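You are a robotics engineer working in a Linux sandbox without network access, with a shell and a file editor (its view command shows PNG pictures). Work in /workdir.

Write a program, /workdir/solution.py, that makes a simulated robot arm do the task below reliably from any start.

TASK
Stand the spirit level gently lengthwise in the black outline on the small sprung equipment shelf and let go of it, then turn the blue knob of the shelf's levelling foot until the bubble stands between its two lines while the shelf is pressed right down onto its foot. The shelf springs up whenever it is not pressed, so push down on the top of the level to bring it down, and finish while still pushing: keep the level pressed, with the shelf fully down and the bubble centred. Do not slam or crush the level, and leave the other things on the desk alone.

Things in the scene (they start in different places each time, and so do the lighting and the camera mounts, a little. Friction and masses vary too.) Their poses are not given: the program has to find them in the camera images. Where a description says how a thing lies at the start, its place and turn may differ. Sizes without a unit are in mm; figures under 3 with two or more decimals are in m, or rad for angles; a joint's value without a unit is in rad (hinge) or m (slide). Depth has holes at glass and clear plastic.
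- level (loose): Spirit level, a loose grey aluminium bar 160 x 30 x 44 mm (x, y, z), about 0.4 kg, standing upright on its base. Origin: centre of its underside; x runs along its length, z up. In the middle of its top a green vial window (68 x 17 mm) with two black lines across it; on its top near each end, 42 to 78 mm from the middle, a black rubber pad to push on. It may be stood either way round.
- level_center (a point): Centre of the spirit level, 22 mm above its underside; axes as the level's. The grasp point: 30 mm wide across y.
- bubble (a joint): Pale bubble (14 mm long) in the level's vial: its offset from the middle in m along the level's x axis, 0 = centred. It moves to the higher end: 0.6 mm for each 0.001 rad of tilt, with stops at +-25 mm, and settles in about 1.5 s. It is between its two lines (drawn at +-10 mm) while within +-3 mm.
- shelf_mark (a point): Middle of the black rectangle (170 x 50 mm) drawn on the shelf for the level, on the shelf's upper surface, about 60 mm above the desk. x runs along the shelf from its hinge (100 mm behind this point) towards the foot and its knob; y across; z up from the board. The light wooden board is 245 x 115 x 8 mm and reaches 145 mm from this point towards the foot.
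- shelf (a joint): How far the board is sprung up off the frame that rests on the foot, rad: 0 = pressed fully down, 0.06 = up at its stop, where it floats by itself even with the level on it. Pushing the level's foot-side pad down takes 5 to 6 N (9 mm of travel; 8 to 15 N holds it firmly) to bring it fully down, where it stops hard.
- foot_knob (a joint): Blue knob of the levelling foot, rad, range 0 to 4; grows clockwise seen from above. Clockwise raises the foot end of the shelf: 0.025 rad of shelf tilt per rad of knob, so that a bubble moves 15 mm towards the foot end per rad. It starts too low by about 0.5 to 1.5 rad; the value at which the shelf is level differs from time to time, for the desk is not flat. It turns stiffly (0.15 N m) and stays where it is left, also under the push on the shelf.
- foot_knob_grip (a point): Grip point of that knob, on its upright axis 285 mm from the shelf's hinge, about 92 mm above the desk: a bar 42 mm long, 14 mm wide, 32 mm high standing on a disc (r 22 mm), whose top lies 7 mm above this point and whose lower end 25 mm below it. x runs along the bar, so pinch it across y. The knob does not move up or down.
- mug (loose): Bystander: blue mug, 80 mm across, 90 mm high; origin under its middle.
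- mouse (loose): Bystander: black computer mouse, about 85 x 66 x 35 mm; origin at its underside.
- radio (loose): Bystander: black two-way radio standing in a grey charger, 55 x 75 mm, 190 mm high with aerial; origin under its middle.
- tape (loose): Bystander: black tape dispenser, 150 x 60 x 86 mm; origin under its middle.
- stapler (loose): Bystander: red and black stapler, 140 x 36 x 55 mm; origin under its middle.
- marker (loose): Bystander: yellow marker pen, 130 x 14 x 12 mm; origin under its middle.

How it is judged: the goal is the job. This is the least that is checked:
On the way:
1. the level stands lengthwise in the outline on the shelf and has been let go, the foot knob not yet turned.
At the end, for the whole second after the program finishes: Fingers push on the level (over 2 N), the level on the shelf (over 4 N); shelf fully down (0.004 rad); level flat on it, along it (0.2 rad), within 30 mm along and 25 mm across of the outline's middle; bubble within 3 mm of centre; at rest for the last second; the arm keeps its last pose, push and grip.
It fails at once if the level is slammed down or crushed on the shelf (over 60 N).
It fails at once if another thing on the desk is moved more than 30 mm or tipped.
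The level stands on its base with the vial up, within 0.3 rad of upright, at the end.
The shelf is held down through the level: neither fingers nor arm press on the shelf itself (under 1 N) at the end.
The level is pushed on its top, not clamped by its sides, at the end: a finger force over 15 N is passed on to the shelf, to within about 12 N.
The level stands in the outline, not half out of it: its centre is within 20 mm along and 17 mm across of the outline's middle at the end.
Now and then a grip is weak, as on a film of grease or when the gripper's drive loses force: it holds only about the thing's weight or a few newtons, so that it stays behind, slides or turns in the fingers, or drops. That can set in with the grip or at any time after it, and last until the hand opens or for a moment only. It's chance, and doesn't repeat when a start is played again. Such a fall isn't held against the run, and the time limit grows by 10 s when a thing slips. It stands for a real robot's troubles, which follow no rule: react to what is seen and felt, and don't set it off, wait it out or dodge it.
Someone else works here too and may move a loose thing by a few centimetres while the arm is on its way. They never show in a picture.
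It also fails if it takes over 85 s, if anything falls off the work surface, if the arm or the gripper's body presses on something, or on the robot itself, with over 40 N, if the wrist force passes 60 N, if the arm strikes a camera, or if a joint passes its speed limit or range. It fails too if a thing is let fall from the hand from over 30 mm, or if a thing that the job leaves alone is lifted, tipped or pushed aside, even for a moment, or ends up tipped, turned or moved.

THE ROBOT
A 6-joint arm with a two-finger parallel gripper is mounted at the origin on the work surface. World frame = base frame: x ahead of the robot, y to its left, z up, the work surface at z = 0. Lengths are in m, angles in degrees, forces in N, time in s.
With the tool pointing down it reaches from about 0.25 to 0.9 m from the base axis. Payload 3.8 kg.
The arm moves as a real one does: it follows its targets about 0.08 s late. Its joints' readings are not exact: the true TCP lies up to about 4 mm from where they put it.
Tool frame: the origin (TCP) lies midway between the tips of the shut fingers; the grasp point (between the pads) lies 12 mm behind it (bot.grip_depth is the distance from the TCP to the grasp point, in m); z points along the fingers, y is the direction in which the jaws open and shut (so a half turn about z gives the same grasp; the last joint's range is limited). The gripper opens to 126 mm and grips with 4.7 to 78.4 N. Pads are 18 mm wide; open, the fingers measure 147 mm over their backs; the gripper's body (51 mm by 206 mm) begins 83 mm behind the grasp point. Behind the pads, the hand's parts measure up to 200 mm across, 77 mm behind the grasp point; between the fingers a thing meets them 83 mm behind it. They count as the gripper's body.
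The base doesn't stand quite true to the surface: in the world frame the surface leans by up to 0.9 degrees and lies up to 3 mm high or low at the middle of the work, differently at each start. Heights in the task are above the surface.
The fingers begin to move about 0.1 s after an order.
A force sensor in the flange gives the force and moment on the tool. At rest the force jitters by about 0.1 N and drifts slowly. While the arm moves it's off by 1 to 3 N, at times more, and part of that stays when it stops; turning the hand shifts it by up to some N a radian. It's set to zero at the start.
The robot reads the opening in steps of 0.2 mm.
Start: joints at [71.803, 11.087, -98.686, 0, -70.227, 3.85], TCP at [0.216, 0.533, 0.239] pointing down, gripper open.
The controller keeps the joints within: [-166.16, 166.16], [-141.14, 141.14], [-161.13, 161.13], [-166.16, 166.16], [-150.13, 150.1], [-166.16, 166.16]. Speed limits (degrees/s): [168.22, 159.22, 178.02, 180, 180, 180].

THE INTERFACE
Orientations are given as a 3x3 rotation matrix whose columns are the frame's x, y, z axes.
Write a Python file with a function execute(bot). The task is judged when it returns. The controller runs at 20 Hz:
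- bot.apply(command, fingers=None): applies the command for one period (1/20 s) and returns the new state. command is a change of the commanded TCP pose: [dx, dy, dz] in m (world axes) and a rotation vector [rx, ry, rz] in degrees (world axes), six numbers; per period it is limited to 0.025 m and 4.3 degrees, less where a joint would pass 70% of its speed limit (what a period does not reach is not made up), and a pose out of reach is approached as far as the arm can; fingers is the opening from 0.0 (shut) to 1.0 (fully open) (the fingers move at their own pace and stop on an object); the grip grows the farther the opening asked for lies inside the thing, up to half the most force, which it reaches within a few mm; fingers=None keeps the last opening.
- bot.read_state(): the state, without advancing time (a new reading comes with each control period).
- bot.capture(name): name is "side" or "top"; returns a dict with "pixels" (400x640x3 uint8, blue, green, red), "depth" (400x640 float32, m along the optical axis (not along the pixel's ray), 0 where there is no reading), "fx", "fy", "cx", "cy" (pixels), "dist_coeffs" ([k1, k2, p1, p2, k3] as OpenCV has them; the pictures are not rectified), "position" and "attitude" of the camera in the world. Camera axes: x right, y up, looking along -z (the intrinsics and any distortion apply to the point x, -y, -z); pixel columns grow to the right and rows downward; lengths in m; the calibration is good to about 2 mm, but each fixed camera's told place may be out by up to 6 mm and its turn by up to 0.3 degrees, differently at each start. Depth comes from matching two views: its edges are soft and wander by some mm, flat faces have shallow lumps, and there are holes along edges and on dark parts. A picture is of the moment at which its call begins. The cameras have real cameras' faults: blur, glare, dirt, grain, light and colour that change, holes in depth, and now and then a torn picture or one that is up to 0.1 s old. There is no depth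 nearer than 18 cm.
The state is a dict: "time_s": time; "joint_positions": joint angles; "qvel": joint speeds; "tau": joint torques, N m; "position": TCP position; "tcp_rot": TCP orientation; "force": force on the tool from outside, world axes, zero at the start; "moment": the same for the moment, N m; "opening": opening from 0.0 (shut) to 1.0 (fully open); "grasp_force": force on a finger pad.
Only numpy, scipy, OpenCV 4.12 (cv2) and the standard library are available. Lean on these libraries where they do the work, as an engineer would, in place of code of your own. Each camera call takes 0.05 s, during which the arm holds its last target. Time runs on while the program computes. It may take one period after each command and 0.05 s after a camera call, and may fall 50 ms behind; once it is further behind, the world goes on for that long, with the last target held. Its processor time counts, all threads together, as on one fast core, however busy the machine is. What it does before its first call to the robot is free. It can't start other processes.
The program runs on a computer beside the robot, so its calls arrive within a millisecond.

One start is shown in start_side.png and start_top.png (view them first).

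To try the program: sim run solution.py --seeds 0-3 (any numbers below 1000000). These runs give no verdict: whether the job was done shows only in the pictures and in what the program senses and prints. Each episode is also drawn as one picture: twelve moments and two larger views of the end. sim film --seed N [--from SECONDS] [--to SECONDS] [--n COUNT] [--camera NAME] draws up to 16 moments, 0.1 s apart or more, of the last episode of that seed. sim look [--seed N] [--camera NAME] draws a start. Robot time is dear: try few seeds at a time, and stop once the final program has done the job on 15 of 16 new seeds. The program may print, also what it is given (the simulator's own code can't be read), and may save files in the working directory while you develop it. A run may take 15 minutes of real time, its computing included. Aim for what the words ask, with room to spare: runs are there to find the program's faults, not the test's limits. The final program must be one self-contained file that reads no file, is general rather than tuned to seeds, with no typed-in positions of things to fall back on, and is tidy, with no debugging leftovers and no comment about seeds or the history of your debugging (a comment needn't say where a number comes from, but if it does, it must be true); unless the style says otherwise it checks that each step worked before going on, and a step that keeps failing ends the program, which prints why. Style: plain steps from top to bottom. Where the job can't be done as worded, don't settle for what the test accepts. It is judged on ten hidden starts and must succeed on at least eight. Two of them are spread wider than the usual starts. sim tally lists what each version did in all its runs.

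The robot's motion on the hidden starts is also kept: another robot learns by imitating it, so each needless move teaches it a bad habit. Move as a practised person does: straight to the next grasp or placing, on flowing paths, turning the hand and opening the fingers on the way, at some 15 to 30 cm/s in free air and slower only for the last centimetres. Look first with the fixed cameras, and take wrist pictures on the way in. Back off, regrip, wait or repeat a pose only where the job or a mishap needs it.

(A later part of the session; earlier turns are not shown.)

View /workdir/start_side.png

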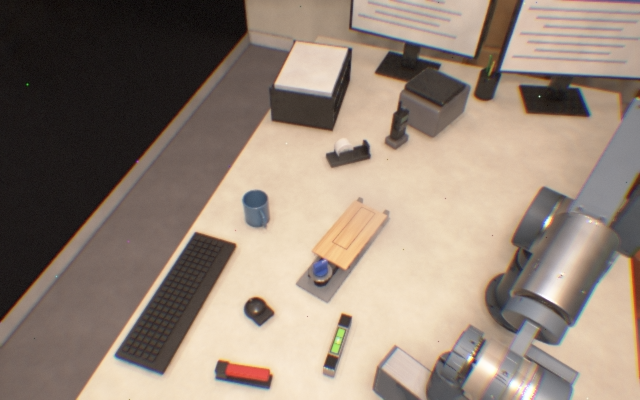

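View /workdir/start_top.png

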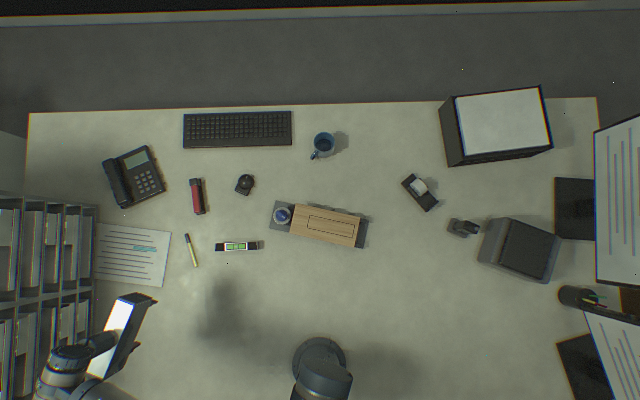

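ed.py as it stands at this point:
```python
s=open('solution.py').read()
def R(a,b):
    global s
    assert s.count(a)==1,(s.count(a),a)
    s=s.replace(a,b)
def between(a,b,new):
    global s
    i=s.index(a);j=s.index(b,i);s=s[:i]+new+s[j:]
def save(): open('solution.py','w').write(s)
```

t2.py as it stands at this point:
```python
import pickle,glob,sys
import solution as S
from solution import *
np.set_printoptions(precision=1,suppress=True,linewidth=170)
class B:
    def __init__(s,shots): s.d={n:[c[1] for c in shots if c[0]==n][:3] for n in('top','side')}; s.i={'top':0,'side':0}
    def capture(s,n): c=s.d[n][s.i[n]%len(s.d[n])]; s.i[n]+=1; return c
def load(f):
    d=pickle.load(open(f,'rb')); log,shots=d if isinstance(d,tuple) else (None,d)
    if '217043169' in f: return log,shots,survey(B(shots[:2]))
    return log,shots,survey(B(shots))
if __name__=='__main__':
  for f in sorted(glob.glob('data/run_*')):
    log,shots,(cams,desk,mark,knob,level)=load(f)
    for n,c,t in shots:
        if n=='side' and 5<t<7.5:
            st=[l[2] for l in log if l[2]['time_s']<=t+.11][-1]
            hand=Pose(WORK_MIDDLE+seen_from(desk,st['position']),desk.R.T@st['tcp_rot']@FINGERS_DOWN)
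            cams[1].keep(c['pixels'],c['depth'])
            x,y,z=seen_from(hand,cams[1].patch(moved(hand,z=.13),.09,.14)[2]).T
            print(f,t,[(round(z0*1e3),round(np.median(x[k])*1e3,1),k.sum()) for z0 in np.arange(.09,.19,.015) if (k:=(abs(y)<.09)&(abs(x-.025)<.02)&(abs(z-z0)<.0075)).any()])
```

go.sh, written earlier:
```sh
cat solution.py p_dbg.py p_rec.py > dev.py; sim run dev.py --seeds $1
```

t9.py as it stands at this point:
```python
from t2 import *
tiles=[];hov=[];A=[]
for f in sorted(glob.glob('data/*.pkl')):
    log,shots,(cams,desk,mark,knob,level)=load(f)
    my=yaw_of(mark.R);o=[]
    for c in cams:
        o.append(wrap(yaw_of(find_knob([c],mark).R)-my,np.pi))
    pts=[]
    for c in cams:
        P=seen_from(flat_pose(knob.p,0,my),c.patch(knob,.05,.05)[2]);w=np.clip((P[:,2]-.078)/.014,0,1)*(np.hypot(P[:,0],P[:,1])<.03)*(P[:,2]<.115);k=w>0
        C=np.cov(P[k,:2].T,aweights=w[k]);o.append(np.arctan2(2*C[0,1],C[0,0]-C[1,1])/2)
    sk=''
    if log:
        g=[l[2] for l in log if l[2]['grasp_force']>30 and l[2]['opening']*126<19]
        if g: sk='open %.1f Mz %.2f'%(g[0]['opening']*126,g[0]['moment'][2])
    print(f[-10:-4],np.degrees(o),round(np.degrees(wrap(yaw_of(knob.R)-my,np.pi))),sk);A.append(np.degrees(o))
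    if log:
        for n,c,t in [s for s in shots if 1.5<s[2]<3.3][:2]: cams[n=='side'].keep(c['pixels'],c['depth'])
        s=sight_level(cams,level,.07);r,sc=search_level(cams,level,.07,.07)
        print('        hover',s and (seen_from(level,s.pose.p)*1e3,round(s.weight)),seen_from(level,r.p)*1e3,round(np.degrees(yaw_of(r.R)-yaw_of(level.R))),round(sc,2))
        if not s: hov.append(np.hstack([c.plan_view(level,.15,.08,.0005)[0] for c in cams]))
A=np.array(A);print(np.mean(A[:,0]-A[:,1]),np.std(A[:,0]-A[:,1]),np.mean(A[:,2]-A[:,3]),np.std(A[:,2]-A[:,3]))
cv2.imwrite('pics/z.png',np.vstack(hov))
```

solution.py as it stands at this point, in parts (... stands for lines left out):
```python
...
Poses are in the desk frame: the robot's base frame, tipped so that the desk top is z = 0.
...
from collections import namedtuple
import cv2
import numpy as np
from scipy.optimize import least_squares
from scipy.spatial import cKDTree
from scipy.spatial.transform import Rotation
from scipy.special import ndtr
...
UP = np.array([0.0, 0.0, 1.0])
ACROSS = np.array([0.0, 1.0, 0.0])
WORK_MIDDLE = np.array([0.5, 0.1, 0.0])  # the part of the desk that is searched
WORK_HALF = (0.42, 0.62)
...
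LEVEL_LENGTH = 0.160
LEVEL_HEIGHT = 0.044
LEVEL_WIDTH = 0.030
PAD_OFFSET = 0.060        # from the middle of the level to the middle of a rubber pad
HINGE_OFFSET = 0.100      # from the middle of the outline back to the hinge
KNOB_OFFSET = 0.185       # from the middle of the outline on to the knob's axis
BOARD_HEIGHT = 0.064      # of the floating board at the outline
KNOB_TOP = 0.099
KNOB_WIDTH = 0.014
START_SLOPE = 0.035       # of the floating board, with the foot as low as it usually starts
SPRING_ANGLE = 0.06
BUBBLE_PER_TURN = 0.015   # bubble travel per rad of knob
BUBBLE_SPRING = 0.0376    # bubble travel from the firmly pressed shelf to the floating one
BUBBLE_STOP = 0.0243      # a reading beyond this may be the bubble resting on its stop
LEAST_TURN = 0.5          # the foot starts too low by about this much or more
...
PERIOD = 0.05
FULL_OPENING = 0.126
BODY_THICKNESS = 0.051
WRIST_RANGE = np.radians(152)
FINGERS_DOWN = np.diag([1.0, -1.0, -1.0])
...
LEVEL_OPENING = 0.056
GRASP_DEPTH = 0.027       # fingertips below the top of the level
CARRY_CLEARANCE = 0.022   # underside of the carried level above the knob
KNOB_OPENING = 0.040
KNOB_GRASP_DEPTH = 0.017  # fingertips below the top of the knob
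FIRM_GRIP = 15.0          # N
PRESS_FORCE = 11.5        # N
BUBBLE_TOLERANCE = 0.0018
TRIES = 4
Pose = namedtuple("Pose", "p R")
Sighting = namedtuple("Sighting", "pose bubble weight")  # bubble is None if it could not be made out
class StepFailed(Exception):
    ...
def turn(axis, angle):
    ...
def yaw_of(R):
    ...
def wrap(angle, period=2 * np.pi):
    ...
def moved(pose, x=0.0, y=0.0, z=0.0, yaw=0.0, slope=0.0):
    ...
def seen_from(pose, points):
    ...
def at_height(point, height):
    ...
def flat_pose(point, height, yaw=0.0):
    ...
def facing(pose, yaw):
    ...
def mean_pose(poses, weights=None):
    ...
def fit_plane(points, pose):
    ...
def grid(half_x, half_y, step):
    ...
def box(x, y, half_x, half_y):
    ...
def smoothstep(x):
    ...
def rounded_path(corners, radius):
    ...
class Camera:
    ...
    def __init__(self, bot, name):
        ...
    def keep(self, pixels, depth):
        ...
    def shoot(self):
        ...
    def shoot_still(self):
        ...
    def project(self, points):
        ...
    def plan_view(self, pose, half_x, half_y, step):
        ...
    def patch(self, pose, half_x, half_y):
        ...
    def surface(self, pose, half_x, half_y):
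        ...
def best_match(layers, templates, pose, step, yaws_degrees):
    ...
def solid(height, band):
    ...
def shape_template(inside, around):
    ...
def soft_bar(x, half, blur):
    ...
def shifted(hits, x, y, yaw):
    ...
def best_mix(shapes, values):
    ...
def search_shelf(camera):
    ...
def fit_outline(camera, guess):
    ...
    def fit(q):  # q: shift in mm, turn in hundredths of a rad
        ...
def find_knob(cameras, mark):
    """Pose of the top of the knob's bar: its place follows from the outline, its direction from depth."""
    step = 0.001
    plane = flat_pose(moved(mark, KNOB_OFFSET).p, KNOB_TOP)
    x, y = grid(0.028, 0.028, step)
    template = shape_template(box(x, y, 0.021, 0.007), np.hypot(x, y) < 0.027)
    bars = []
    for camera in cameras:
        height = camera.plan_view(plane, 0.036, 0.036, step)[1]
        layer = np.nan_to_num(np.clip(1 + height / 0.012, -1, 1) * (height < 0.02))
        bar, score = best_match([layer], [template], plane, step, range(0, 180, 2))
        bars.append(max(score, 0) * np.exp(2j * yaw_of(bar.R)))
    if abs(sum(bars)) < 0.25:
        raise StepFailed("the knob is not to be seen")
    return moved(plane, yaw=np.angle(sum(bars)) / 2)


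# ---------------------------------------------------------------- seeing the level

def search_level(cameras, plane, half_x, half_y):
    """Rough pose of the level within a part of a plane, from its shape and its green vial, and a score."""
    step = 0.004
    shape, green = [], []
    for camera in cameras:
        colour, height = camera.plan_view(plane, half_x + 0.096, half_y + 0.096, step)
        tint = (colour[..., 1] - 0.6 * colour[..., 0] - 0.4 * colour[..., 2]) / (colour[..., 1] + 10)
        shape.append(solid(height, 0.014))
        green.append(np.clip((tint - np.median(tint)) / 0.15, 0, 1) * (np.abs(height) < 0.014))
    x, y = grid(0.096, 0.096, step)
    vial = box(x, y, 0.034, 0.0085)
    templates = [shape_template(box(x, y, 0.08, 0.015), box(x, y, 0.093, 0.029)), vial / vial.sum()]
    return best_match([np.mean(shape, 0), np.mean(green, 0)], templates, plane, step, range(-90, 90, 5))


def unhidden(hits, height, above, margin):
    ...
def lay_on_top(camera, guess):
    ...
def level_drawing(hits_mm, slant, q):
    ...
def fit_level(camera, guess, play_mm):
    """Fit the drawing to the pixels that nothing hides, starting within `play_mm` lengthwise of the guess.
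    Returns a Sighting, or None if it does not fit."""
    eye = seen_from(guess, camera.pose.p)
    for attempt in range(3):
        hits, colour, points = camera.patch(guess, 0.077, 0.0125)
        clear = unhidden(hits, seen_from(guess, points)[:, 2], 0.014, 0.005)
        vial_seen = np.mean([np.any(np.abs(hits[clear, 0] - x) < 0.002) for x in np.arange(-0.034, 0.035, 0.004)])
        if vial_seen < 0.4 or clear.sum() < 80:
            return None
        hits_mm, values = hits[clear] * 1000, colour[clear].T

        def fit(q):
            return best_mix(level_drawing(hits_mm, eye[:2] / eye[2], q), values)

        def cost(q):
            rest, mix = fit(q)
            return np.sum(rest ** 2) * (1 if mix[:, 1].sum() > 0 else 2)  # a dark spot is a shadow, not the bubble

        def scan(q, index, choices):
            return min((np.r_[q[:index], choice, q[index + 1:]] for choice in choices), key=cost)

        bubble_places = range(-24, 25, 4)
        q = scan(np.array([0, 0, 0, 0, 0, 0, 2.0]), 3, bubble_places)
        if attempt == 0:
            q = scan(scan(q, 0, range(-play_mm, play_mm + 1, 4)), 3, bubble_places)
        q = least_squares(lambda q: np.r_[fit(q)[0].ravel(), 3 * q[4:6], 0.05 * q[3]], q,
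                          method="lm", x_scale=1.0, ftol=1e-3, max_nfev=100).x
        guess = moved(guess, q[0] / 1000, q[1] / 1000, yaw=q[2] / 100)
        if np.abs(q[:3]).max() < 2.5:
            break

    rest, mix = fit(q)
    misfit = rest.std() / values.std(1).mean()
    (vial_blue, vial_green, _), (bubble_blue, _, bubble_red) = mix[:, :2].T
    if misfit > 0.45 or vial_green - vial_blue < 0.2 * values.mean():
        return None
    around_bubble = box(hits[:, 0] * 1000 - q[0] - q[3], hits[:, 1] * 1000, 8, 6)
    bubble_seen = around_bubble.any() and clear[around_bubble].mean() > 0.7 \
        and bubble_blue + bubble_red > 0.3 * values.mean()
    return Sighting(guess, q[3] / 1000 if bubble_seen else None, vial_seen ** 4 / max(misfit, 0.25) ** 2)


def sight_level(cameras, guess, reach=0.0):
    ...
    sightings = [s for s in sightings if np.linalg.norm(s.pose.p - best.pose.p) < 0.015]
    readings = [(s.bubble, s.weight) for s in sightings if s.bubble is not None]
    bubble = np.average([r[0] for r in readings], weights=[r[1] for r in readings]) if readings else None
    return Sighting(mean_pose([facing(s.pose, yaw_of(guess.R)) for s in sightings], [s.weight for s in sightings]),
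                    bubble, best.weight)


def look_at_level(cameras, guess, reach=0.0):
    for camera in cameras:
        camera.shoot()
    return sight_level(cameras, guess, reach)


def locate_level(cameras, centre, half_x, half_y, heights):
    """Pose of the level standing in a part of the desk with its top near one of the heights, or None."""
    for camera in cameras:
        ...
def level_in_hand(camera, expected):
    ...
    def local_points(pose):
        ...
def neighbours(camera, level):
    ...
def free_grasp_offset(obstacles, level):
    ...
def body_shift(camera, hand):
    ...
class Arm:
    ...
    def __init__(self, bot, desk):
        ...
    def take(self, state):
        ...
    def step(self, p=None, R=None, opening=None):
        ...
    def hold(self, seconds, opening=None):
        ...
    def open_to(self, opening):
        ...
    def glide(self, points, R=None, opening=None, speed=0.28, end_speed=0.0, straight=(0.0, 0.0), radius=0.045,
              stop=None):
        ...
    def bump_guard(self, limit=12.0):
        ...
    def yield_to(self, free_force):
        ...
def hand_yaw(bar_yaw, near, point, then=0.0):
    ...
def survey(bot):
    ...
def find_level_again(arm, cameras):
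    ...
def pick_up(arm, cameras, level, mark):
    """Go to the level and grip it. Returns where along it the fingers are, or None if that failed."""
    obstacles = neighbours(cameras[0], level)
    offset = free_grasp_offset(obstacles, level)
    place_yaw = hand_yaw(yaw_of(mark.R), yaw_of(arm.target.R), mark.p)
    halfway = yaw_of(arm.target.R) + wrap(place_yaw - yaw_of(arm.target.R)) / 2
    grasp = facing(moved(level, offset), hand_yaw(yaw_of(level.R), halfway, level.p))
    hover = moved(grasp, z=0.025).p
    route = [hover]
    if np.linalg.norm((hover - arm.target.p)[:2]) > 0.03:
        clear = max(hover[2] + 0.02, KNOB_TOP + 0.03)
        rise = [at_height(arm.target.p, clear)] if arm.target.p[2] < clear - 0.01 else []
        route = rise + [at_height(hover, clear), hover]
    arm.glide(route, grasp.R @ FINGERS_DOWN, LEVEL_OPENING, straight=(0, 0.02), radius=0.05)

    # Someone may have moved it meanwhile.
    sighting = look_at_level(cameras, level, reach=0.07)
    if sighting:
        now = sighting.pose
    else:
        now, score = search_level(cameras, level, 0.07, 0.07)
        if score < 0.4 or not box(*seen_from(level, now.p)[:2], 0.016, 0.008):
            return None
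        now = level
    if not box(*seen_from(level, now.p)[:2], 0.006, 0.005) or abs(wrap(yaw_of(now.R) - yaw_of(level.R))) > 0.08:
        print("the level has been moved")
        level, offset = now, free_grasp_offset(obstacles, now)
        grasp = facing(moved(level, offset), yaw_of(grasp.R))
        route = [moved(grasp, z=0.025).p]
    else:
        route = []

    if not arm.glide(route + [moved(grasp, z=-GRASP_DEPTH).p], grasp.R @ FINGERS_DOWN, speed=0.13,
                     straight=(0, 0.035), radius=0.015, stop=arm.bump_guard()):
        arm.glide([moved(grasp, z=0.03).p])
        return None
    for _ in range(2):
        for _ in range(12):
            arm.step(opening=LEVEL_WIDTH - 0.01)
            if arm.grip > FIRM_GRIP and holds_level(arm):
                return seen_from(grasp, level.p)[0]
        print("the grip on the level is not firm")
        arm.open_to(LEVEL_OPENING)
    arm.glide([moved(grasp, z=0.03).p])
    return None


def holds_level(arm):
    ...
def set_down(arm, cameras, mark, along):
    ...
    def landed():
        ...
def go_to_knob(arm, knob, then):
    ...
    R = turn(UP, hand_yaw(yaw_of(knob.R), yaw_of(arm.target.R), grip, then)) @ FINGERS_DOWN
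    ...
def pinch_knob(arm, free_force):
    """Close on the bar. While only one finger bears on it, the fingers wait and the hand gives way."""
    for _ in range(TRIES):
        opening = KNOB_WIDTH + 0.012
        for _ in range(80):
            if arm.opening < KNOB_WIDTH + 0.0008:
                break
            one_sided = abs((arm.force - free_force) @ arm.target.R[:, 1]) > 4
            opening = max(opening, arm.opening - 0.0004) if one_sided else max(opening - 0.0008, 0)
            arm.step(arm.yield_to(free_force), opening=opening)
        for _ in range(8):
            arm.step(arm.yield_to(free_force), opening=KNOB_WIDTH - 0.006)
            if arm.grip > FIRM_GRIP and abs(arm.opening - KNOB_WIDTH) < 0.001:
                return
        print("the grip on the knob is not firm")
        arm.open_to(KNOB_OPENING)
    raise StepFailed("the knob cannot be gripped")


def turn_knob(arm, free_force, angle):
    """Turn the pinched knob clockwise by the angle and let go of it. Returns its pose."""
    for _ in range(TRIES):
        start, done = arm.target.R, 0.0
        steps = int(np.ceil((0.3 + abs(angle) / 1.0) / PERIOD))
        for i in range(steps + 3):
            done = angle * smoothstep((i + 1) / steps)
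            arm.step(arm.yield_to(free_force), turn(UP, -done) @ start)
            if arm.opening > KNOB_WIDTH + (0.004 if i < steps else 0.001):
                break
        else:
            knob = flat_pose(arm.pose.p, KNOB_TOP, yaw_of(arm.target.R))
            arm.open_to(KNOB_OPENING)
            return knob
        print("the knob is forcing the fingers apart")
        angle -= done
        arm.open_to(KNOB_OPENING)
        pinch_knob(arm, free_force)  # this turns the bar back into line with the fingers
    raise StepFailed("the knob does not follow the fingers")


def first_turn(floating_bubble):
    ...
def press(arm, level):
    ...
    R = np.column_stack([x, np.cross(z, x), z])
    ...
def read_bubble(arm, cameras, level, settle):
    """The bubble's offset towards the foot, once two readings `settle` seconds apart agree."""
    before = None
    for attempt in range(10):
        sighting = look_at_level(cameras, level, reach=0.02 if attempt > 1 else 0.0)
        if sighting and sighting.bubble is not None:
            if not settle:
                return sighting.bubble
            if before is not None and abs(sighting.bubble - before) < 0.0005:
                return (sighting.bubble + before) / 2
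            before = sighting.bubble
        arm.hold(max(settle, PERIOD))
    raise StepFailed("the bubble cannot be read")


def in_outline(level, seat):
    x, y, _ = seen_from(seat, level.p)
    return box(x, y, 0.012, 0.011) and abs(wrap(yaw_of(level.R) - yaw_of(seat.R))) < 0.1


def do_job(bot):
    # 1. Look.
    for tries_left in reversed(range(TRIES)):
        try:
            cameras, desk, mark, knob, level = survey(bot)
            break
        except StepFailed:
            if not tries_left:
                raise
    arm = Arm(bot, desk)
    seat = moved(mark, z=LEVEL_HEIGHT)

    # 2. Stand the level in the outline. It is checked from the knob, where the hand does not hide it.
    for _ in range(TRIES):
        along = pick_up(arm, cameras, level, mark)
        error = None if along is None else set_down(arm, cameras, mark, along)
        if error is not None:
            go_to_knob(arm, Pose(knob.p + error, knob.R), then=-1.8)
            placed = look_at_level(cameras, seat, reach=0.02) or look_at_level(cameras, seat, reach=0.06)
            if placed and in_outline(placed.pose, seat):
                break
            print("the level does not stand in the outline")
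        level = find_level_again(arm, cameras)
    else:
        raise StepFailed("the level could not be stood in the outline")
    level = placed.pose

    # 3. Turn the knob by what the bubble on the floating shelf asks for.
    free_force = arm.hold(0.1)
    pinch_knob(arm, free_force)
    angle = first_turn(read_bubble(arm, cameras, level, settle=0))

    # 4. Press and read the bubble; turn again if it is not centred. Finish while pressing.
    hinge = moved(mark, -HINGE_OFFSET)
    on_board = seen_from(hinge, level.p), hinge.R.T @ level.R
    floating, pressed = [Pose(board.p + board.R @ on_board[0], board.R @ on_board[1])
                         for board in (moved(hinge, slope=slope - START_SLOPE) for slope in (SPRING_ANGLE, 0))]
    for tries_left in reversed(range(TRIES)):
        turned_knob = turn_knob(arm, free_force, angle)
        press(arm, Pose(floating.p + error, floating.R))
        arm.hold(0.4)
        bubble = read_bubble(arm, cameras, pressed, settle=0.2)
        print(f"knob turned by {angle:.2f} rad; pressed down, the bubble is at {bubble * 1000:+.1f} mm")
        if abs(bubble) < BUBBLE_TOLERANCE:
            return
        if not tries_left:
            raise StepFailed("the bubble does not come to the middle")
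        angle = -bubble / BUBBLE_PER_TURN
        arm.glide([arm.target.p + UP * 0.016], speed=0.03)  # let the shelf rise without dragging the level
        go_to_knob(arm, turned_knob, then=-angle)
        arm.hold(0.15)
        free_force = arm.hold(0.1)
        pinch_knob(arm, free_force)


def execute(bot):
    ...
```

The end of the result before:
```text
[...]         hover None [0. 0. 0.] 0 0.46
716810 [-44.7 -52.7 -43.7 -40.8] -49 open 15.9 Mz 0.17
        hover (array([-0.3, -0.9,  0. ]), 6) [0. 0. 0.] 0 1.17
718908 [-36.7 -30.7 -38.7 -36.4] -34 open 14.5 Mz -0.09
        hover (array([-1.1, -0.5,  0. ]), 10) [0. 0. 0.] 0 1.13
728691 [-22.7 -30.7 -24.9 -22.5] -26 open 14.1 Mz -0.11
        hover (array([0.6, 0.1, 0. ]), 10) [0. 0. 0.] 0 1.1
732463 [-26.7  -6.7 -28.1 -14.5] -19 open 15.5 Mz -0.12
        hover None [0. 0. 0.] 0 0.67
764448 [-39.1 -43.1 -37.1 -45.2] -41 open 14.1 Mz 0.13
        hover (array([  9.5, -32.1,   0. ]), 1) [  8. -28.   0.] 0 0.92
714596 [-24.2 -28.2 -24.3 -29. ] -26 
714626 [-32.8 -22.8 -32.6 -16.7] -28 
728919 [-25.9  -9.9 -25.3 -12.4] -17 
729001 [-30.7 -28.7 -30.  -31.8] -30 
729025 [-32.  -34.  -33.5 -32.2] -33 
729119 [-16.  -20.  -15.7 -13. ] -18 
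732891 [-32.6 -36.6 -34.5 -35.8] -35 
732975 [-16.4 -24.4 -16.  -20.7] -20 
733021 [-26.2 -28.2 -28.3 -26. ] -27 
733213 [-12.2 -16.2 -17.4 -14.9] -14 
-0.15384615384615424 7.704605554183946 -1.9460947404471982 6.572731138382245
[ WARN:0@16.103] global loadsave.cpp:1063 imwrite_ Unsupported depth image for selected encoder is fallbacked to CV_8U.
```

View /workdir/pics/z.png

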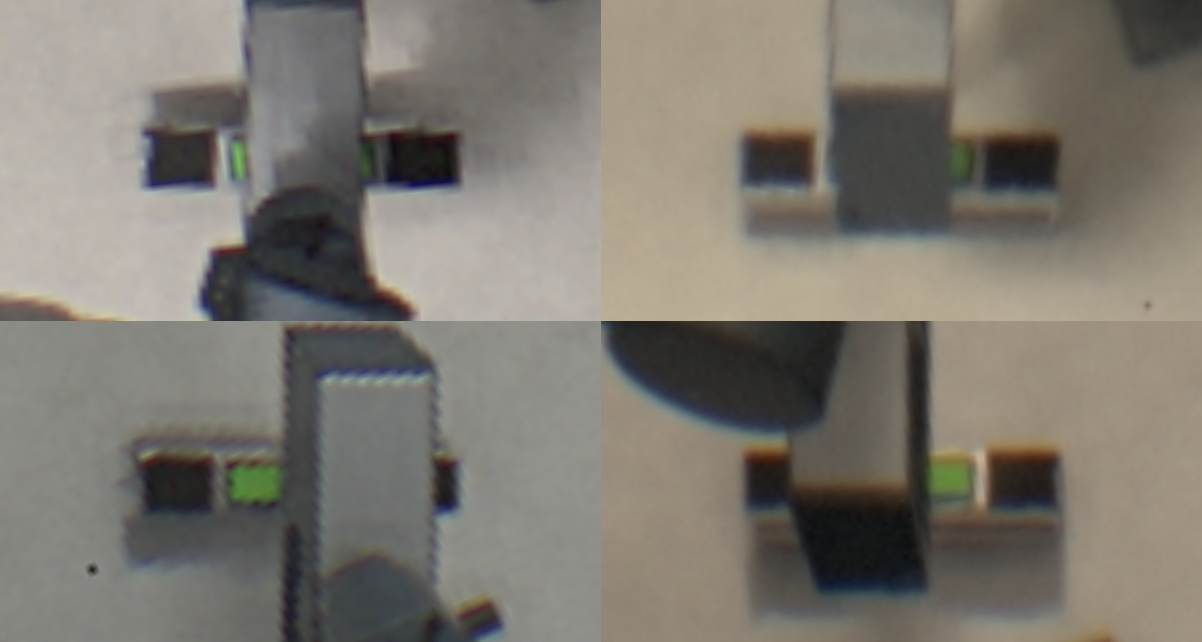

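```bash
cd /workdir; cat > e4.py <<'E'
from ed import *
between("    step = 0.001\n    plane = flat_pose(moved(mark, KNOB","# ---------------------------------------------------------------- seeing the level",'''    top = flat_pose(moved(mark, KNOB_OFFSET).p, KNOB_TOP)
    spread = np.zeros((2, 2))
    for camera, trust in zip(cameras, (0.6, 0.4)):
        x, y, z = seen_from(top, camera.patch(top, 0.05, 0.05)[2]).T
        bar = (np.hypot(x, y) < 0.03) & (z > -0.021) & (z < 0.016)
        if bar.sum() > 15:
            spread += trust * np.cov(x[bar], y[bar], aweights=np.minimum(z[bar] + 0.021, 0.014))
    (short, long), axes = np.linalg.eigh(spread)
    if long <= 1.5 * short:
        raise StepFailed("the knob is not to be seen")
    return moved(top, yaw=np.arctan2(axes[1, 1], axes[0, 1]))


''')
R("def search_level(cameras, plane, half_x, half_y):","def search_level(cameras, plane, half_x, half_y, step=0.004, yaws_degrees=range(-90, 90, 5)):")
R('''and a score."""
    step = 0.004
''','''and a score."""
''')
R("green.append(np.clip((tint - np.median(tint)) / 0.15, 0, 1) * (np.abs(height) < 0.014))","green.append(np.clip((tint - np.median(tint)) / 0.1 - 0.5, -0.5, 1) * (np.abs(height) < 0.014))")
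R("templates, plane, step, range(-90, 90, 5))","templates, plane, step, yaws_degrees)")
between("    # Someone may have moved it meanwhile.","        print(\"the level has been moved\")",'''    # Someone may have moved it meanwhile. The hand hides its middle now, so go by its shape.
    for camera in cameras:
        camera.shoot()
    now, score = search_level(cameras, level, 0.07, 0.07, 0.003, range(-36, 37, 3))
    if score < 0.25:
        return None
    if not box(*seen_from(level, now.p)[:2], 0.007, 0.005) or abs(wrap(yaw_of(now.R) - yaw_of(level.R))) > 0.12:
''')
R('''        vial_seen = np.mean([np.any(np.abs(hits[clear, 0] - x) < 0.002) for x in np.arange(-0.034, 0.035, 0.004)])
        if vial_seen < 0.4 or clear.sum() < 80:
            return None
''','''        if clear.sum() < 80:
            return None
        vial_seen = np.mean(cKDTree(hits[clear]).query(np.dstack(grid(0.034, 0.008, 0.004)))[0] < 0.003)
        if vial_seen < 0.45:
            return None
''')
R("    misfit = rest.std() / values.std(1).mean()","    misfit = rest.mean(0).std() / values.mean(0).std()")
R("if misfit > 0.45 or","if misfit > 0.55 or")
R('''def look_at_level(cameras, guess, reach=0.0):
    for camera in cameras:
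        camera.shoot()
''','''def look_at_level(cameras, guess, reach=0.0, careful=False):
    for camera in cameras:
        camera.shoot_still() if careful else camera.shoot()
'''.replace("        camera.shoot_still() if careful else camera.shoot()\n","        if careful:\n            camera.shoot_still()\n        else:\n            camera.shoot()\n"))
R('''            placed = look_at_level(cameras, seat, reach=0.02) or look_at_level(cameras, seat, reach=0.06)
            if placed and in_outline(placed.pose, seat):
''','''            placed = look_at_level(cameras, seat)
            if not in_outline(placed, seat):
                placed = look_at_level(cameras, seat, reach=0.04, careful=True)
            if in_outline(placed, seat):
''')
between("def in_outline","def do_job",'''def in_outline(sighting, seat):
    if sighting is None:
        return False
    x, y, _ = seen_from(seat, sighting.pose.p)
    return box(x, y, 0.010, 0.010) and abs(wrap(yaw_of(sighting.pose.R) - yaw_of(seat.R))) < 0.1


''')
R("look_at_level(cameras, level, reach=0.02 if attempt > 1 else 0.0)","look_at_level(cameras, level, reach=0.02 if missed else 0.0, careful=missed)\n        missed = sighting is None or sighting.bubble is None")
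R("    before = None\n    for attempt in range(10):","    before, missed = None, False\n    for _ in range(10):")
R("        if sighting and sighting.bubble is not None:\n","        if not missed:\n")
R('''        for camera in cameras:
            camera.shoot()
        level = locate''','''        for camera in cameras:
            camera.shoot_still()
        level = locate''')
between("        opening = KNOB_WIDTH + 0.012","        print(\"the grip on the knob",'''        opening = KNOB_WIDTH + 0.012
        for _ in range(60):
            push = abs((arm.force - free_force) @ arm.target.R[:, 1])
            if opening < KNOB_WIDTH - 0.006 or (arm.grip > FIRM_GRIP and arm.grip > push):
                break
            opening = max(opening, arm.opening - 0.0004) if push > 4 else opening - 0.0008
            arm.step(arm.yield_to(free_force), opening=opening)
        for _ in range(6):
            arm.step(arm.yield_to(free_force), opening=KNOB_WIDTH - 0.006)
            if arm.grip > FIRM_GRIP and abs(arm.opening - KNOB_WIDTH) < 0.004:
                return
''')
R('''        start, done = arm.target.R, 0.0
''','''        start, pinched = arm.target.R, arm.opening
''')
R("if arm.opening > KNOB_WIDTH + (0.004 if i < steps else 0.001):","if arm.opening > pinched + 0.003:")
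save()
E
python3 e4.py
cat > t9.py <<'E'
from t2 import *
for f in sorted(glob.glob('data/*.pkl')):
    log,shots,(cams,desk,mark,knob,level)=load(f)
    o='%s knob %.0f'%(f[-10:-4],np.degrees(wrap(yaw_of(knob.R)-yaw_of(mark.R),np.pi)))
    o+=' sc %.2f'%search_level(cams[:1],level,.02,.02)[1]
    if log:
        for n,c,t in [s for s in shots if 1.5<s[2]<3.3][:2]: cams[n=='side'].keep(c['pixels'],c['depth'])
        r,sc=search_level(cams,level,.07,.07,.003,range(-36,37,3))
        o+=' hover %s %.0f %.2f'%(seen_from(level,r.p)*1e3,np.degrees(yaw_of(r.R)-yaw_of(level.R)),sc)
        tk=[l[2]['time_s'] for l in log if l[2]['grasp_force']>30 and l[2]['opening']*126<19][0]
        for n,c,t in [s for s in shots if s[2]<tk][-2:]:
            cam=cams[n=='side'];cam.keep(c['pixels'],c['depth']);seat=moved(mark,z=.044);s=sight_level([cam],seat)
            o+=' | %s %s'%(n,s and '%s %s w%.1f'%(seen_from(seat,s.pose.p)[:2]*1e3,s.bubble and round(s.bubble*1e3,1),s.weight))
    print(o)
E
python3 t9.py
```

```text
043169 knob -25 sc 1.50 hover [0. 0. 0.] -3 0.92 | top [-0.2  2. ] 26.0 w13.5 | side [1.9 2.9] 26.1 w16.0
285619 knob -30 sc 1.84 hover [18. 15.  0.] 0 1.04 | top [-2.2 -1.3] 19.1 w16.0 | side None
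286234 knob -23 sc 1.78 hover [0. 0. 0.] 0 1.14 | top [-1.7 -0.1] 17.5 w16.0 | side None
291585 knob -14 sc 1.68 hover [18.  3.  0.] -3 0.94 | top [-0.9 -1.6] 22.2 w12.2 | side [ 2.3 -1.7] None w7.8
441194 knob -30 sc 1.84 hover [18. 15.  0.] 0 1.00 | top [-3.4 -1. ] 19.5 w16.0 | side None
444349 knob -32 sc 1.82 hover [ 3. -0.  0.] 0 1.04 | top [-10.8   1.3] 23.7 w16.0 | side [-8.2  2.2] 23.0 w16.0
444372 knob -33 sc 1.78 hover [0. 0. 0.] 0 1.07 | top [-0.1 -0.6] 19.3 w16.0 | side [ 0.4 -0.5] 18.7 w16.0
444619 knob -19 sc 1.63 hover [3. 3. 0.] 6 0.94 | top [-1.7 -1.1] 22.8 w16.0 | side [ 0.3 -0.4] 22.8 w16.0
455305 knob -30 sc 1.77 hover [0. 0. 0.] 0 1.10 | top [-2.9 -1.7] 23.3 w16.0 | side [-0.9 -1.6] 22.9 w16.0
465353 knob -18 sc 1.67 hover [15.  6.  0.] 3 0.79 | top [ 3.  -2.2] 18.7 w16.0 | side None
711438 knob -28 sc 1.81 hover [0. 0. 0.] 0 0.49 | top [-0.2 -0.1] 25.3 w16.0 | side [ 0.7 -0. ] 25.8 w16.0
716810 knob -43 sc 1.81 hover [0. 0. 0.] 0 1.12 | top [-1.8 -3.7] 24.6 w16.0 | side [-0.5 -3.8] None w10.0
718908 knob -38 sc 1.75 hover [-0.  3.  0.] 0 1.09 | top [-2.1 -1. ] 25.1 w14.5 | side [-0.6 -0.1] 25.5 w16.0
728691 knob -24 sc 1.76 hover [0. 0. 0.] -3 1.06 | top [0.8 1.1] 22.0 w16.0 | side None
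732463 knob -23 sc 1.70 hover [0. 0. 0.] 0 0.69 | top [-3.4 -3.9] 25.1 w16.0 | side [-2.7 -4. ] 26.1 w16.0
764448 knob -39 sc 1.51 hover [  6. -30.   0.] 0 0.85 | top [-1.  -0.3] 26.2 w8.2 | side [1.6 0.5] None w0.6
714596 knob -26 sc 1.50
714626 knob -25 sc 1.77
728919 knob -20 sc 1.61
729001 knob -31 sc 1.84
729025 knob -33 sc 1.85
729119 knob -15 sc 1.68
732891 knob -35 sc 1.83
732975 knob -18 sc 1.67
733021 knob -27 sc 1.81
733213 knob -16 sc 1.69
```

```bash
cd /workdir; cat > e5.py <<'E'
from ed import *
R('''    end = np.sign(seen_from(expected, camera.pose.p)[0]) * (LEVEL_LENGTH / 2)
''','''    eye = seen_from(expected, camera.pose.p)
    end = np.sign(eye[0]) * LEVEL_LENGTH / 2
''')
R("        pose = moved(pose, y=np.percentile(y[on_top], [10, 90]).mean())","        smear = 0.011 * eye[1] / eye[2]  # soft depth edges pull the top towards the camera\n        pose = moved(pose, y=np.percentile(y[on_top], [10, 90]).mean() - smear)")
R("- 0.97 * end)  # soft depth edges shorten it a little","- 0.97 * end)  # and they shorten it a little")
save()
E
python3 e5.py; rm data/run_2172* data/run_2170*; sh go.sh 16-23 | grep -v -e drawn -e printed -e pinch_knob -e turn_knob -e 'press None'| cut -c1-170
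```

```text
seed 16: stopped at 3.17 s: the force at the wrist passed 60 N (3.17 s, 0.28 s of it while the program computed)
  peaks (forces smoothed over 0.04 s; joint_speed as a share of its limit): {'wrist_N': 72.95, 'joint_speed': 0.3}; upsets: ['level was moved 20 mm at 1.3 s']
    0.6 sight_level S([357.5 287.4  44. ] y-89.1 s-0.0 b=0.5 w=16.0) t:0.5/16 s:-
    0.6 survey [500.  100.    0.1] y-0.0 s-0.1 | [ 579.5 -256.5   63.1] y86.4 s2.0 | [590.9 -72.   99. ] y67.6 s0.0 | [357.5 287.4  44. ] y-89.1 s-0.0 
    the level has been moved
    /workdir/data/run_217875141.pkl
seed 17: ran (17.65 s, 0.45 s of it while the program computed)
  peaks (forces smoothed over 0.04 s; joint_speed as a share of its limit): {'wrist_N': 13.0, 'joint_speed': 0.57}
    0.7 sight_level S([400.4 309.4  44. ] y33.2 s0.0 b=-0.2 w=16.0) t:-0.7/16 s:0.2/16
    0.7 survey [500.  100.    2.4] y-0.0 s0.2 | [ 635.1 -143.6   63.1] y86.2 s2.0 | [647.3  40.9  99. ] y54.2 s0.0 | [400.4 309.4  44. ] y33.2 s0.0 
    3.4 pick_up 0.0 
    6.3 level_in_hand [ 631.4 -138.8  123.3] y86.8 s2.0 
    7.6 set_down [ 4.4 -2.  -0.1] 
    9.2 sight_level S([ 635.9 -142.2  107.2] y86.6 s2.0 b=18.1 w=16.0) s:27.0/11 t:19.0/16 s:17.3/16 rel [ 3.  -0.8 -0. ]
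    10.4 sight_level S([ 635.9 -142.1  107.2] y86.5 s2.0 b=18.3 w=16.0) t:19.0/16 s:17.7/15 rel [ 3.1 -0.8  0. ]
    15.9 sight_level S([ 636.  -144.7  103.6] y86.5 s-0.0 b=0.6 w=16.0) t:1.3/16 s:-0.5/11 rel [ 0.4 -1.1 -3.5]
    16.4 sight_level S([ 636.1 -144.7  103.6] y86.5 s-0.0 b=0.5 w=16.0) t:1.2/16 s:-0.4/11 rel [ 0.4 -1.1 -3.5]
    knob turned by 1.28 rad; pressed down, the bubble is at +0.6 mm
    done: the shelf is held down and the bubble is centred
    /workdir/data/run_217884811.pkl
seed 18: ran (18.79 s, 0.64 s of it while the program computed)
  peaks (forces smoothed over 0.04 s; joint_speed as a share of its limit): {'wrist_N': 23.74, 'joint_speed': 0.6}; upsets: ['level was moved 35 mm at 2.1 s']
    0.6 sight_level S([523.6 162.9  44. ] y8.0 s0.0 b=-0.6 w=16.0) t:-0.6/16 s:-0.6/16
    0.6 survey [500. 100.  -3.] y-0.0 s0.7 | [ 486.1 -253.1   62.6] y79.3 s2.0 | [520.5 -71.5  99. ] y47.1 s0.0 | [523.6 162.9  44. ] y8.0 s0.0 
    the level has been moved
    4.2 pick_up 0.0 
    7.1 level_in_hand [ 488.  -245.9  119.4] y84.1 s2.0 
    8.4 set_down [-1.  -4.3 -0.2] 
    10.1 sight_level S([ 483.  -257.   106.5] y79.1 s2.0 b=19.3 w=16.0) s:20.3/8 t:20.2/16 s:18.3/15 rel [-2.9  2.3 -0. ]
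    11.3 sight_level S([ 483.1 -256.7  106.5] y79.6 s2.0 b=19.3 w=16.0) t:20.1/16 s:18.5/16 rel [-2.6  2.3 -0. ]
    16.4 sight_level S([ 482.4 -260.6  103.1] y80.4 s-0.0 b=2.5 w=13.9) t:3.0/14 s:1.8/10 rel [-6.6  2.2 -3.2]
    16.8 sight_level S([ 482.6 -259.5  103.1] y79.4 s-0.0 b=0.2 w=13.2) t:1.6/13 s:-1.6/11 rel [-5.5  2.3 -3.3]
    17.1 sight_level S([ 482.5 -260.6  103.1] y80.0 s-0.0 b=1.4 w=13.9) t:1.6/14 s:1.1/9 rel [-6.6  2.2 -3.2]
    17.5 sight_level S([ 482.4 -260.6  103.1] y80.5 s-0.0 b=1.7 w=10.8) t:1.9/11 s:1.3/8 rel [-6.6  2.2 -3.2]
    knob turned by 1.22 rad; pressed down, the bubble is at +1.5 mm
    done: the shelf is held down and the bubble is centred
    /workdir/data/run_217888615.pkl
seed 19: ran (17.66 s, 0.26 s of it while the program computed)
  peaks (forces smoothed over 0.04 s; joint_speed as a share of its limit): {'wrist_N': 14.33, 'joint_speed': 0.5}
    0.6 sight_level S([535.1 315.5  44. ] y20.1 s0.0 b=0.1 w=16.0) t:-0.3/16 s:0.5/16
    0.6 survey [500. 100.   1.] y-0.0 s0.5 | [ 557.3 -173.9   63.3] y77.4 s2.0 | [597.7   6.5  99. ] y52.4 s0.0 | [535.1 315.5  44. ] y20.1 s0.0 
    3.6 pick_up 0.0 
    6.6 level_in_hand [ 561.1 -172.8  123.7] y78.2 s2.0 
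    7.8 set_down [-4.2 -3.6 -0.2] 
    9.4 sight_level S([ 557.4 -175.   107.3] y77.5 s2.0 b=24.0 w=16.0) s:22.4/2 t:23.5/16 s:24.5/14 rel [ 0.5 -0.3  0. ]
    10.6 sight_level S([ 557.5 -174.9  107.3] y77.5 s2.0 b=23.1 w=16.0) t:23.5/16 s:22.7/13 rel [ 0.6 -0.3  0. ]
    15.8 sight_level S([ 557.4 -175.3  103.8] y77.6 s-0.0 b=2.4 w=16.0) t:2.5/16 s:2.3/11 rel [ 0.1 -0.4 -3.5]
    16.1 sight_level S([ 557.4 -175.1  103.8] y77.6 s-0.0 b=1.1 w=16.0) t:1.2/16 s:1.0/13 rel [ 0.3 -0.3 -3.5]
    16.4 sight_level S([ 557.4 -175.1  103.8] y77.6 s-0.0 b=1.0 w=16.0) t:1.3/16 s:0.8/13 rel [ 0.2 -0.3 -3.5]
    knob turned by 0.96 rad; pressed down, the bubble is at +1.1 mm
    done: the shelf is held down and the bubble is centred
    /workdir/data/run_217886269.pkl
seed 20: ran (32.42 s, 1.12 s of it while the program computed)
  peaks (forces smoothed over 0.04 s; joint_speed as a share of its limit): {'wrist_N': 9.47, 'joint_speed': 0.63}; upsets: ['level was moved 26 mm at 1.2 s']
    0.5 sight_level S([395.9 328.2  44. ] y-85.4 s-0.0 b=0.9 w=16.0) t:0.9/16 s:1.0/16
    0.5 survey [500.  100.    0.7] y0.0 s0.4 | [528.  -94.8  64. ] y90.2 s2.0 | [527.3  90.1  99. ] y55.8 s0.0 | [395.9 328.2  44. ] y-85.4 s-0.0 
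    the level has been moved
    3.3 pick_up 0.0 
    6.2 level_in_hand [ 528.9 -104.6  126.6] y90.5 s2.0 
    7.4 set_down [-1.3 12.1  0.4] 
    9.0 sight_level S([528.6 -77.7 108.6] y90.5 s2.0 b=21.4 w=16.0) s:28.6/10 t:21.4/16 s:- rel [18.7 -0.7  0. ]
    9.4 sight_level S([528.6 -77.7 108.6] y90.3 s2.0 b=21.3 w=16.0) t:21.3/16 s:- rel [18.6 -0.7  0. ]
    the level does not stand in the outline
    10.2 sight_level S([528.5 -77.6 107.8] y-89.9 s-0.0 b=-21.1 w=16.0) t:-21.1/16 s:- rel [18.7 -0.6 -0.8]
    10.2 find_level_again [528.5 -77.6 107.8] y-89.9 s-0.0 
    the level has been moved
    12.6 pick_up 0.0 
    13.4 level_in_hand [ 529.3 -102.6  128. ] y86.5 s2.0 
    14.4 set_down [-1.2 11.8  0.4] 
    16.1 sight_level None s:28.3/13 t:- s:-
    16.5 sight_level S([528.9 -75.9 108.6] y89.2 s2.0 b=22.0 w=16.0) t:22.0/16 s:- rel [20.4 -1.   0. ]
    the level does not stand in the outline
    17.3 sight_level S([528.7 -75.6 108. ] y-90.9 s-0.0 b=-21.5 w=16.0) t:-21.5/16 s:- rel [20.7 -0.8 -0.7]
    17.3 find_level_again [528.7 -75.6 108. ] y-90.9 s-0.0 
    the level has been moved
    19.8 pick_up 0.0 
    20.5 level_in_hand [ 528.7 -100.2  128.9] y88.6 s2.0 
    21.4 set_down [-1.1 11.9  0.4] 
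    23.0 sight_level S([528.9 -77.9 108.6] y90.2 s2.0 b=21.3 w=16.0) s:-12.1/9 t:21.3/16 s:- rel [18.4 -1.  -0. ]
    23.4 sight_level S([529.  -78.  108.6] y90.5 s2.0 b=21.3 w=16.0) t:21.3/16 s:- rel [18.3 -1.1  0. ]
    the level does not stand in the outline
    24.2 sight_level S([528.9 -78.  107.6] y-89.7 s-0.0 b=-21.2 w=16.0) t:-21.2/16 s:- rel [18.3 -1.  -0.9]
    24.2 find_level_again [528.9 -78.  107.6] y-89.7 s-0.0 
    the level has been moved
    26.6 pick_up 0.0 
    27.3 level_in_hand [ 528.7 -101.2  128.8] y88.6 s2.0 
    28.3 set_down [-0.7 12.3  0.4] 
    29.9 sight_level S([529.  -76.7 108.6] y90.5 s2.0 b=22.1 w=16.0) s:-15.2/9 t:22.1/16 s:- rel [19.6 -1.1  0. ]
    30.3 sight_level S([529.1 -76.6 108.6] y91.0 s2.0 b=22.0 w=16.0) t:22.0/16 s:- rel [19.7 -1.2  0. ]
    the level does not stand in the outline
    31.1 sight_level S([529.1 -76.7 107.5] y-89.7 s-0.0 b=-22.1 w=16.0) t:-22.1/16 s:- rel [19.5 -1.2 -1.1]
    31.1 find_level_again [529.1 -76.7 107.5] y-89.7 s-0.0 
    giving up: the level could not be stood in the outline
    /workdir/data/run_217916312.pkl
seed 21: ran (17.28 s, 0.33 s of it while the program computed)
  peaks (forces smoothed over 0.04 s; joint_speed as a share of its limit): {'wrist_N': 15.93, 'joint_speed': 0.46}
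    0.6 sight_level S([508.6 218.1  44. ] y41.5 s0.0 b=0.3 w=16.0) t:-0.0/13 s:0.5/16
    0.6 survey [500.  100.   -0.5] y-0.0 s-0.7 | [ 577.4 -137.8   63.8] y76.1 s2.0 | [621.9  41.7  99. ] y52.9 s0.0 | [508.6 218.1  44. ] y41.5 s0.0 
    3.8 pick_up 0.0 
    6.3 level_in_hand [ 575.6 -135.6  126.3] y76.0 s2.0 
    7.3 set_down [ 1.8 -1.9 -0.1] 
    8.9 sight_level S([ 578.3 -140.6  107.7] y76.0 s2.0 b=24.1 w=16.0) s:27.6/6 t:24.1/16 s:24.1/16 rel [-1.  -1.5  0. ]
    10.6 sight_level S([ 578.3 -140.6  107.7] y76.5 s2.0 b=24.2 w=16.0) t:24.1/16 s:24.3/16 rel [-1.  -1.5 -0. ]
    15.3 sight_level S([ 578.2 -142.2  104.3] y76.9 s-0.0 b=0.4 w=16.0) t:1.2/16 s:-0.9/10 rel [-2.7 -1.8 -3.4]
    15.6 sight_level S([ 578.1 -142.3  104.3] y76.8 s-0.0 b=-0.9 w=16.0) t:-0.2/16 s:-2.0/10 rel [-2.8 -1.7 -3.4]
    15.9 sight_level S([ 578.1 -142.2  104.3] y76.9 s-0.0 b=-0.7 w=16.0) t:-0.3/16 s:-1.3/11 rel [-2.7 -1.7 -3.4]
    knob turned by 0.89 rad; pressed down, the bubble is at -0.8 mm
    done: the shelf is held down and the bubble is centred
    /workdir/data/run_217902673.pkl
seed 22: ran (18.2 s, 0.4 s of it while the program computed)
  peaks (forces smoothed over 0.04 s; joint_speed as a share of its limit): {'wrist_N': 23.62, 'joint_speed': 0.43}
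    0.6 sight_level S([515.4 391.5  44. ] y28.0 s0.0 b=0.6 w=16.0) t:0.8/16 s:0.3/16
    0.6 survey [500.  100.   -0.9] y-0.0 s-0.4 | [ 577.7 -144.2   62.7] y94.6 s2.0 | [562.9  40.1  99. ] y79.9 s0.0 | [515.4 391.5  44. ] y28.0 s0.0 
    3.4 pick_up 0.0 
    6.6 level_in_hand [ 576.2 -138.3  120.6] y94.6 s2.0 
    7.8 set_down [1.2 2.4 0.1] 
    9.7 sight_level S([ 576.7 -152.2  106.5] y94.0 s2.0 b=19.1 w=16.0) s:24.9/13 t:19.1/16 s:None/2 rel [-6.4  1.6  0. ]
    11.2 sight_level S([ 576.8 -151.4  106.5] y94.6 s2.0 b=19.5 w=16.0) t:19.5/16 s:- rel [-5.5  1.5  0. ]
    16.3 sight_level S([ 577.  -152.7  103.2] y94.8 s-0.0 b=1.5 w=16.0) t:1.3/16 s:2.0/5 rel [-7.   1.4 -3.2]
    16.6 sight_level S([ 577.  -152.6  103.2] y94.8 s-0.0 b=0.4 w=16.0) t:0.4/16 s:0.6/5 rel [-6.9  1.4 -3.2]
    16.9 sight_level S([ 577.  -152.7  103.2] y94.8 s-0.0 b=0.2 w=16.0) t:0.2/16 s:0.3/6 rel [-7.   1.4 -3.2]
    knob turned by 1.21 rad; pressed down, the bubble is at +0.3 mm
    done: the shelf is held down and the bubble is centred
    /workdir/data/run_217903909.pkl
seed 23: ran (17.55 s, 0.3 s of it while the program computed)
  peaks (forces smoothed over 0.04 s; joint_speed as a share of its limit): {'wrist_N': 19.07, 'joint_speed': 0.56}; upsets: ['level was moved 27 mm at 0.9 s']
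    0.5 sight_level S([395.5 437.1  44. ] y-21.0 s-0.0 b=0.9 w=16.0) t:0.9/16 s:1.0/16
    0.5 survey [500.  100.   -1.9] y0.0 s0.3 | [650.9 -44.   63.8] y78.8 s2.0 | [686.8 137.4  99. ] y45.7 s0.0 | [395.5 437.1  44. ] y-21.0 s-0.0 
    the level has been moved
    3.5 pick_up 0.0 
    6.7 level_in_hand [650.9 -48.9 125.9] y79.7 s2.0 
    7.7 set_down [0.2 4.3 0.1] 
    9.4 sight_level S([650.8 -44.4 107.9] y78.8 s2.0 b=22.3 w=16.0) s:27.0/1 t:22.5/16 s:22.0/16 rel [ 1.1 -0.1  0. ]
    10.5 sight_level S([650.8 -44.4 107.9] y78.9 s2.0 b=22.2 w=16.0) t:22.5/16 s:22.0/16 rel [ 1.1 -0.   0. ]
    15.6 sight_level S([650.3 -46.7 104.3] y79.3 s-0.0 b=1.9 w=16.0) t:2.1/16 s:1.6/14 rel [-1.3 -0.  -3.4]
    15.9 sight_level S([650.3 -46.6 104.3] y79.3 s-0.0 b=1.0 w=16.0) t:1.1/16 s:0.9/14 rel [-1.3  0.  -3.4]
    16.2 sight_level S([650.3 -46.7 104.3] y79.3 s-0.0 b=0.9 w=16.0) t:0.8/16 s:0.9/13 rel [-1.3 -0.  -3.4]
    knob turned by 1.02 rad; pressed down, the bubble is at +0.9 mm
    done: the shelf is held down and the bubble is centred
    /workdir/data/run_217905287.pkl
8 run
```

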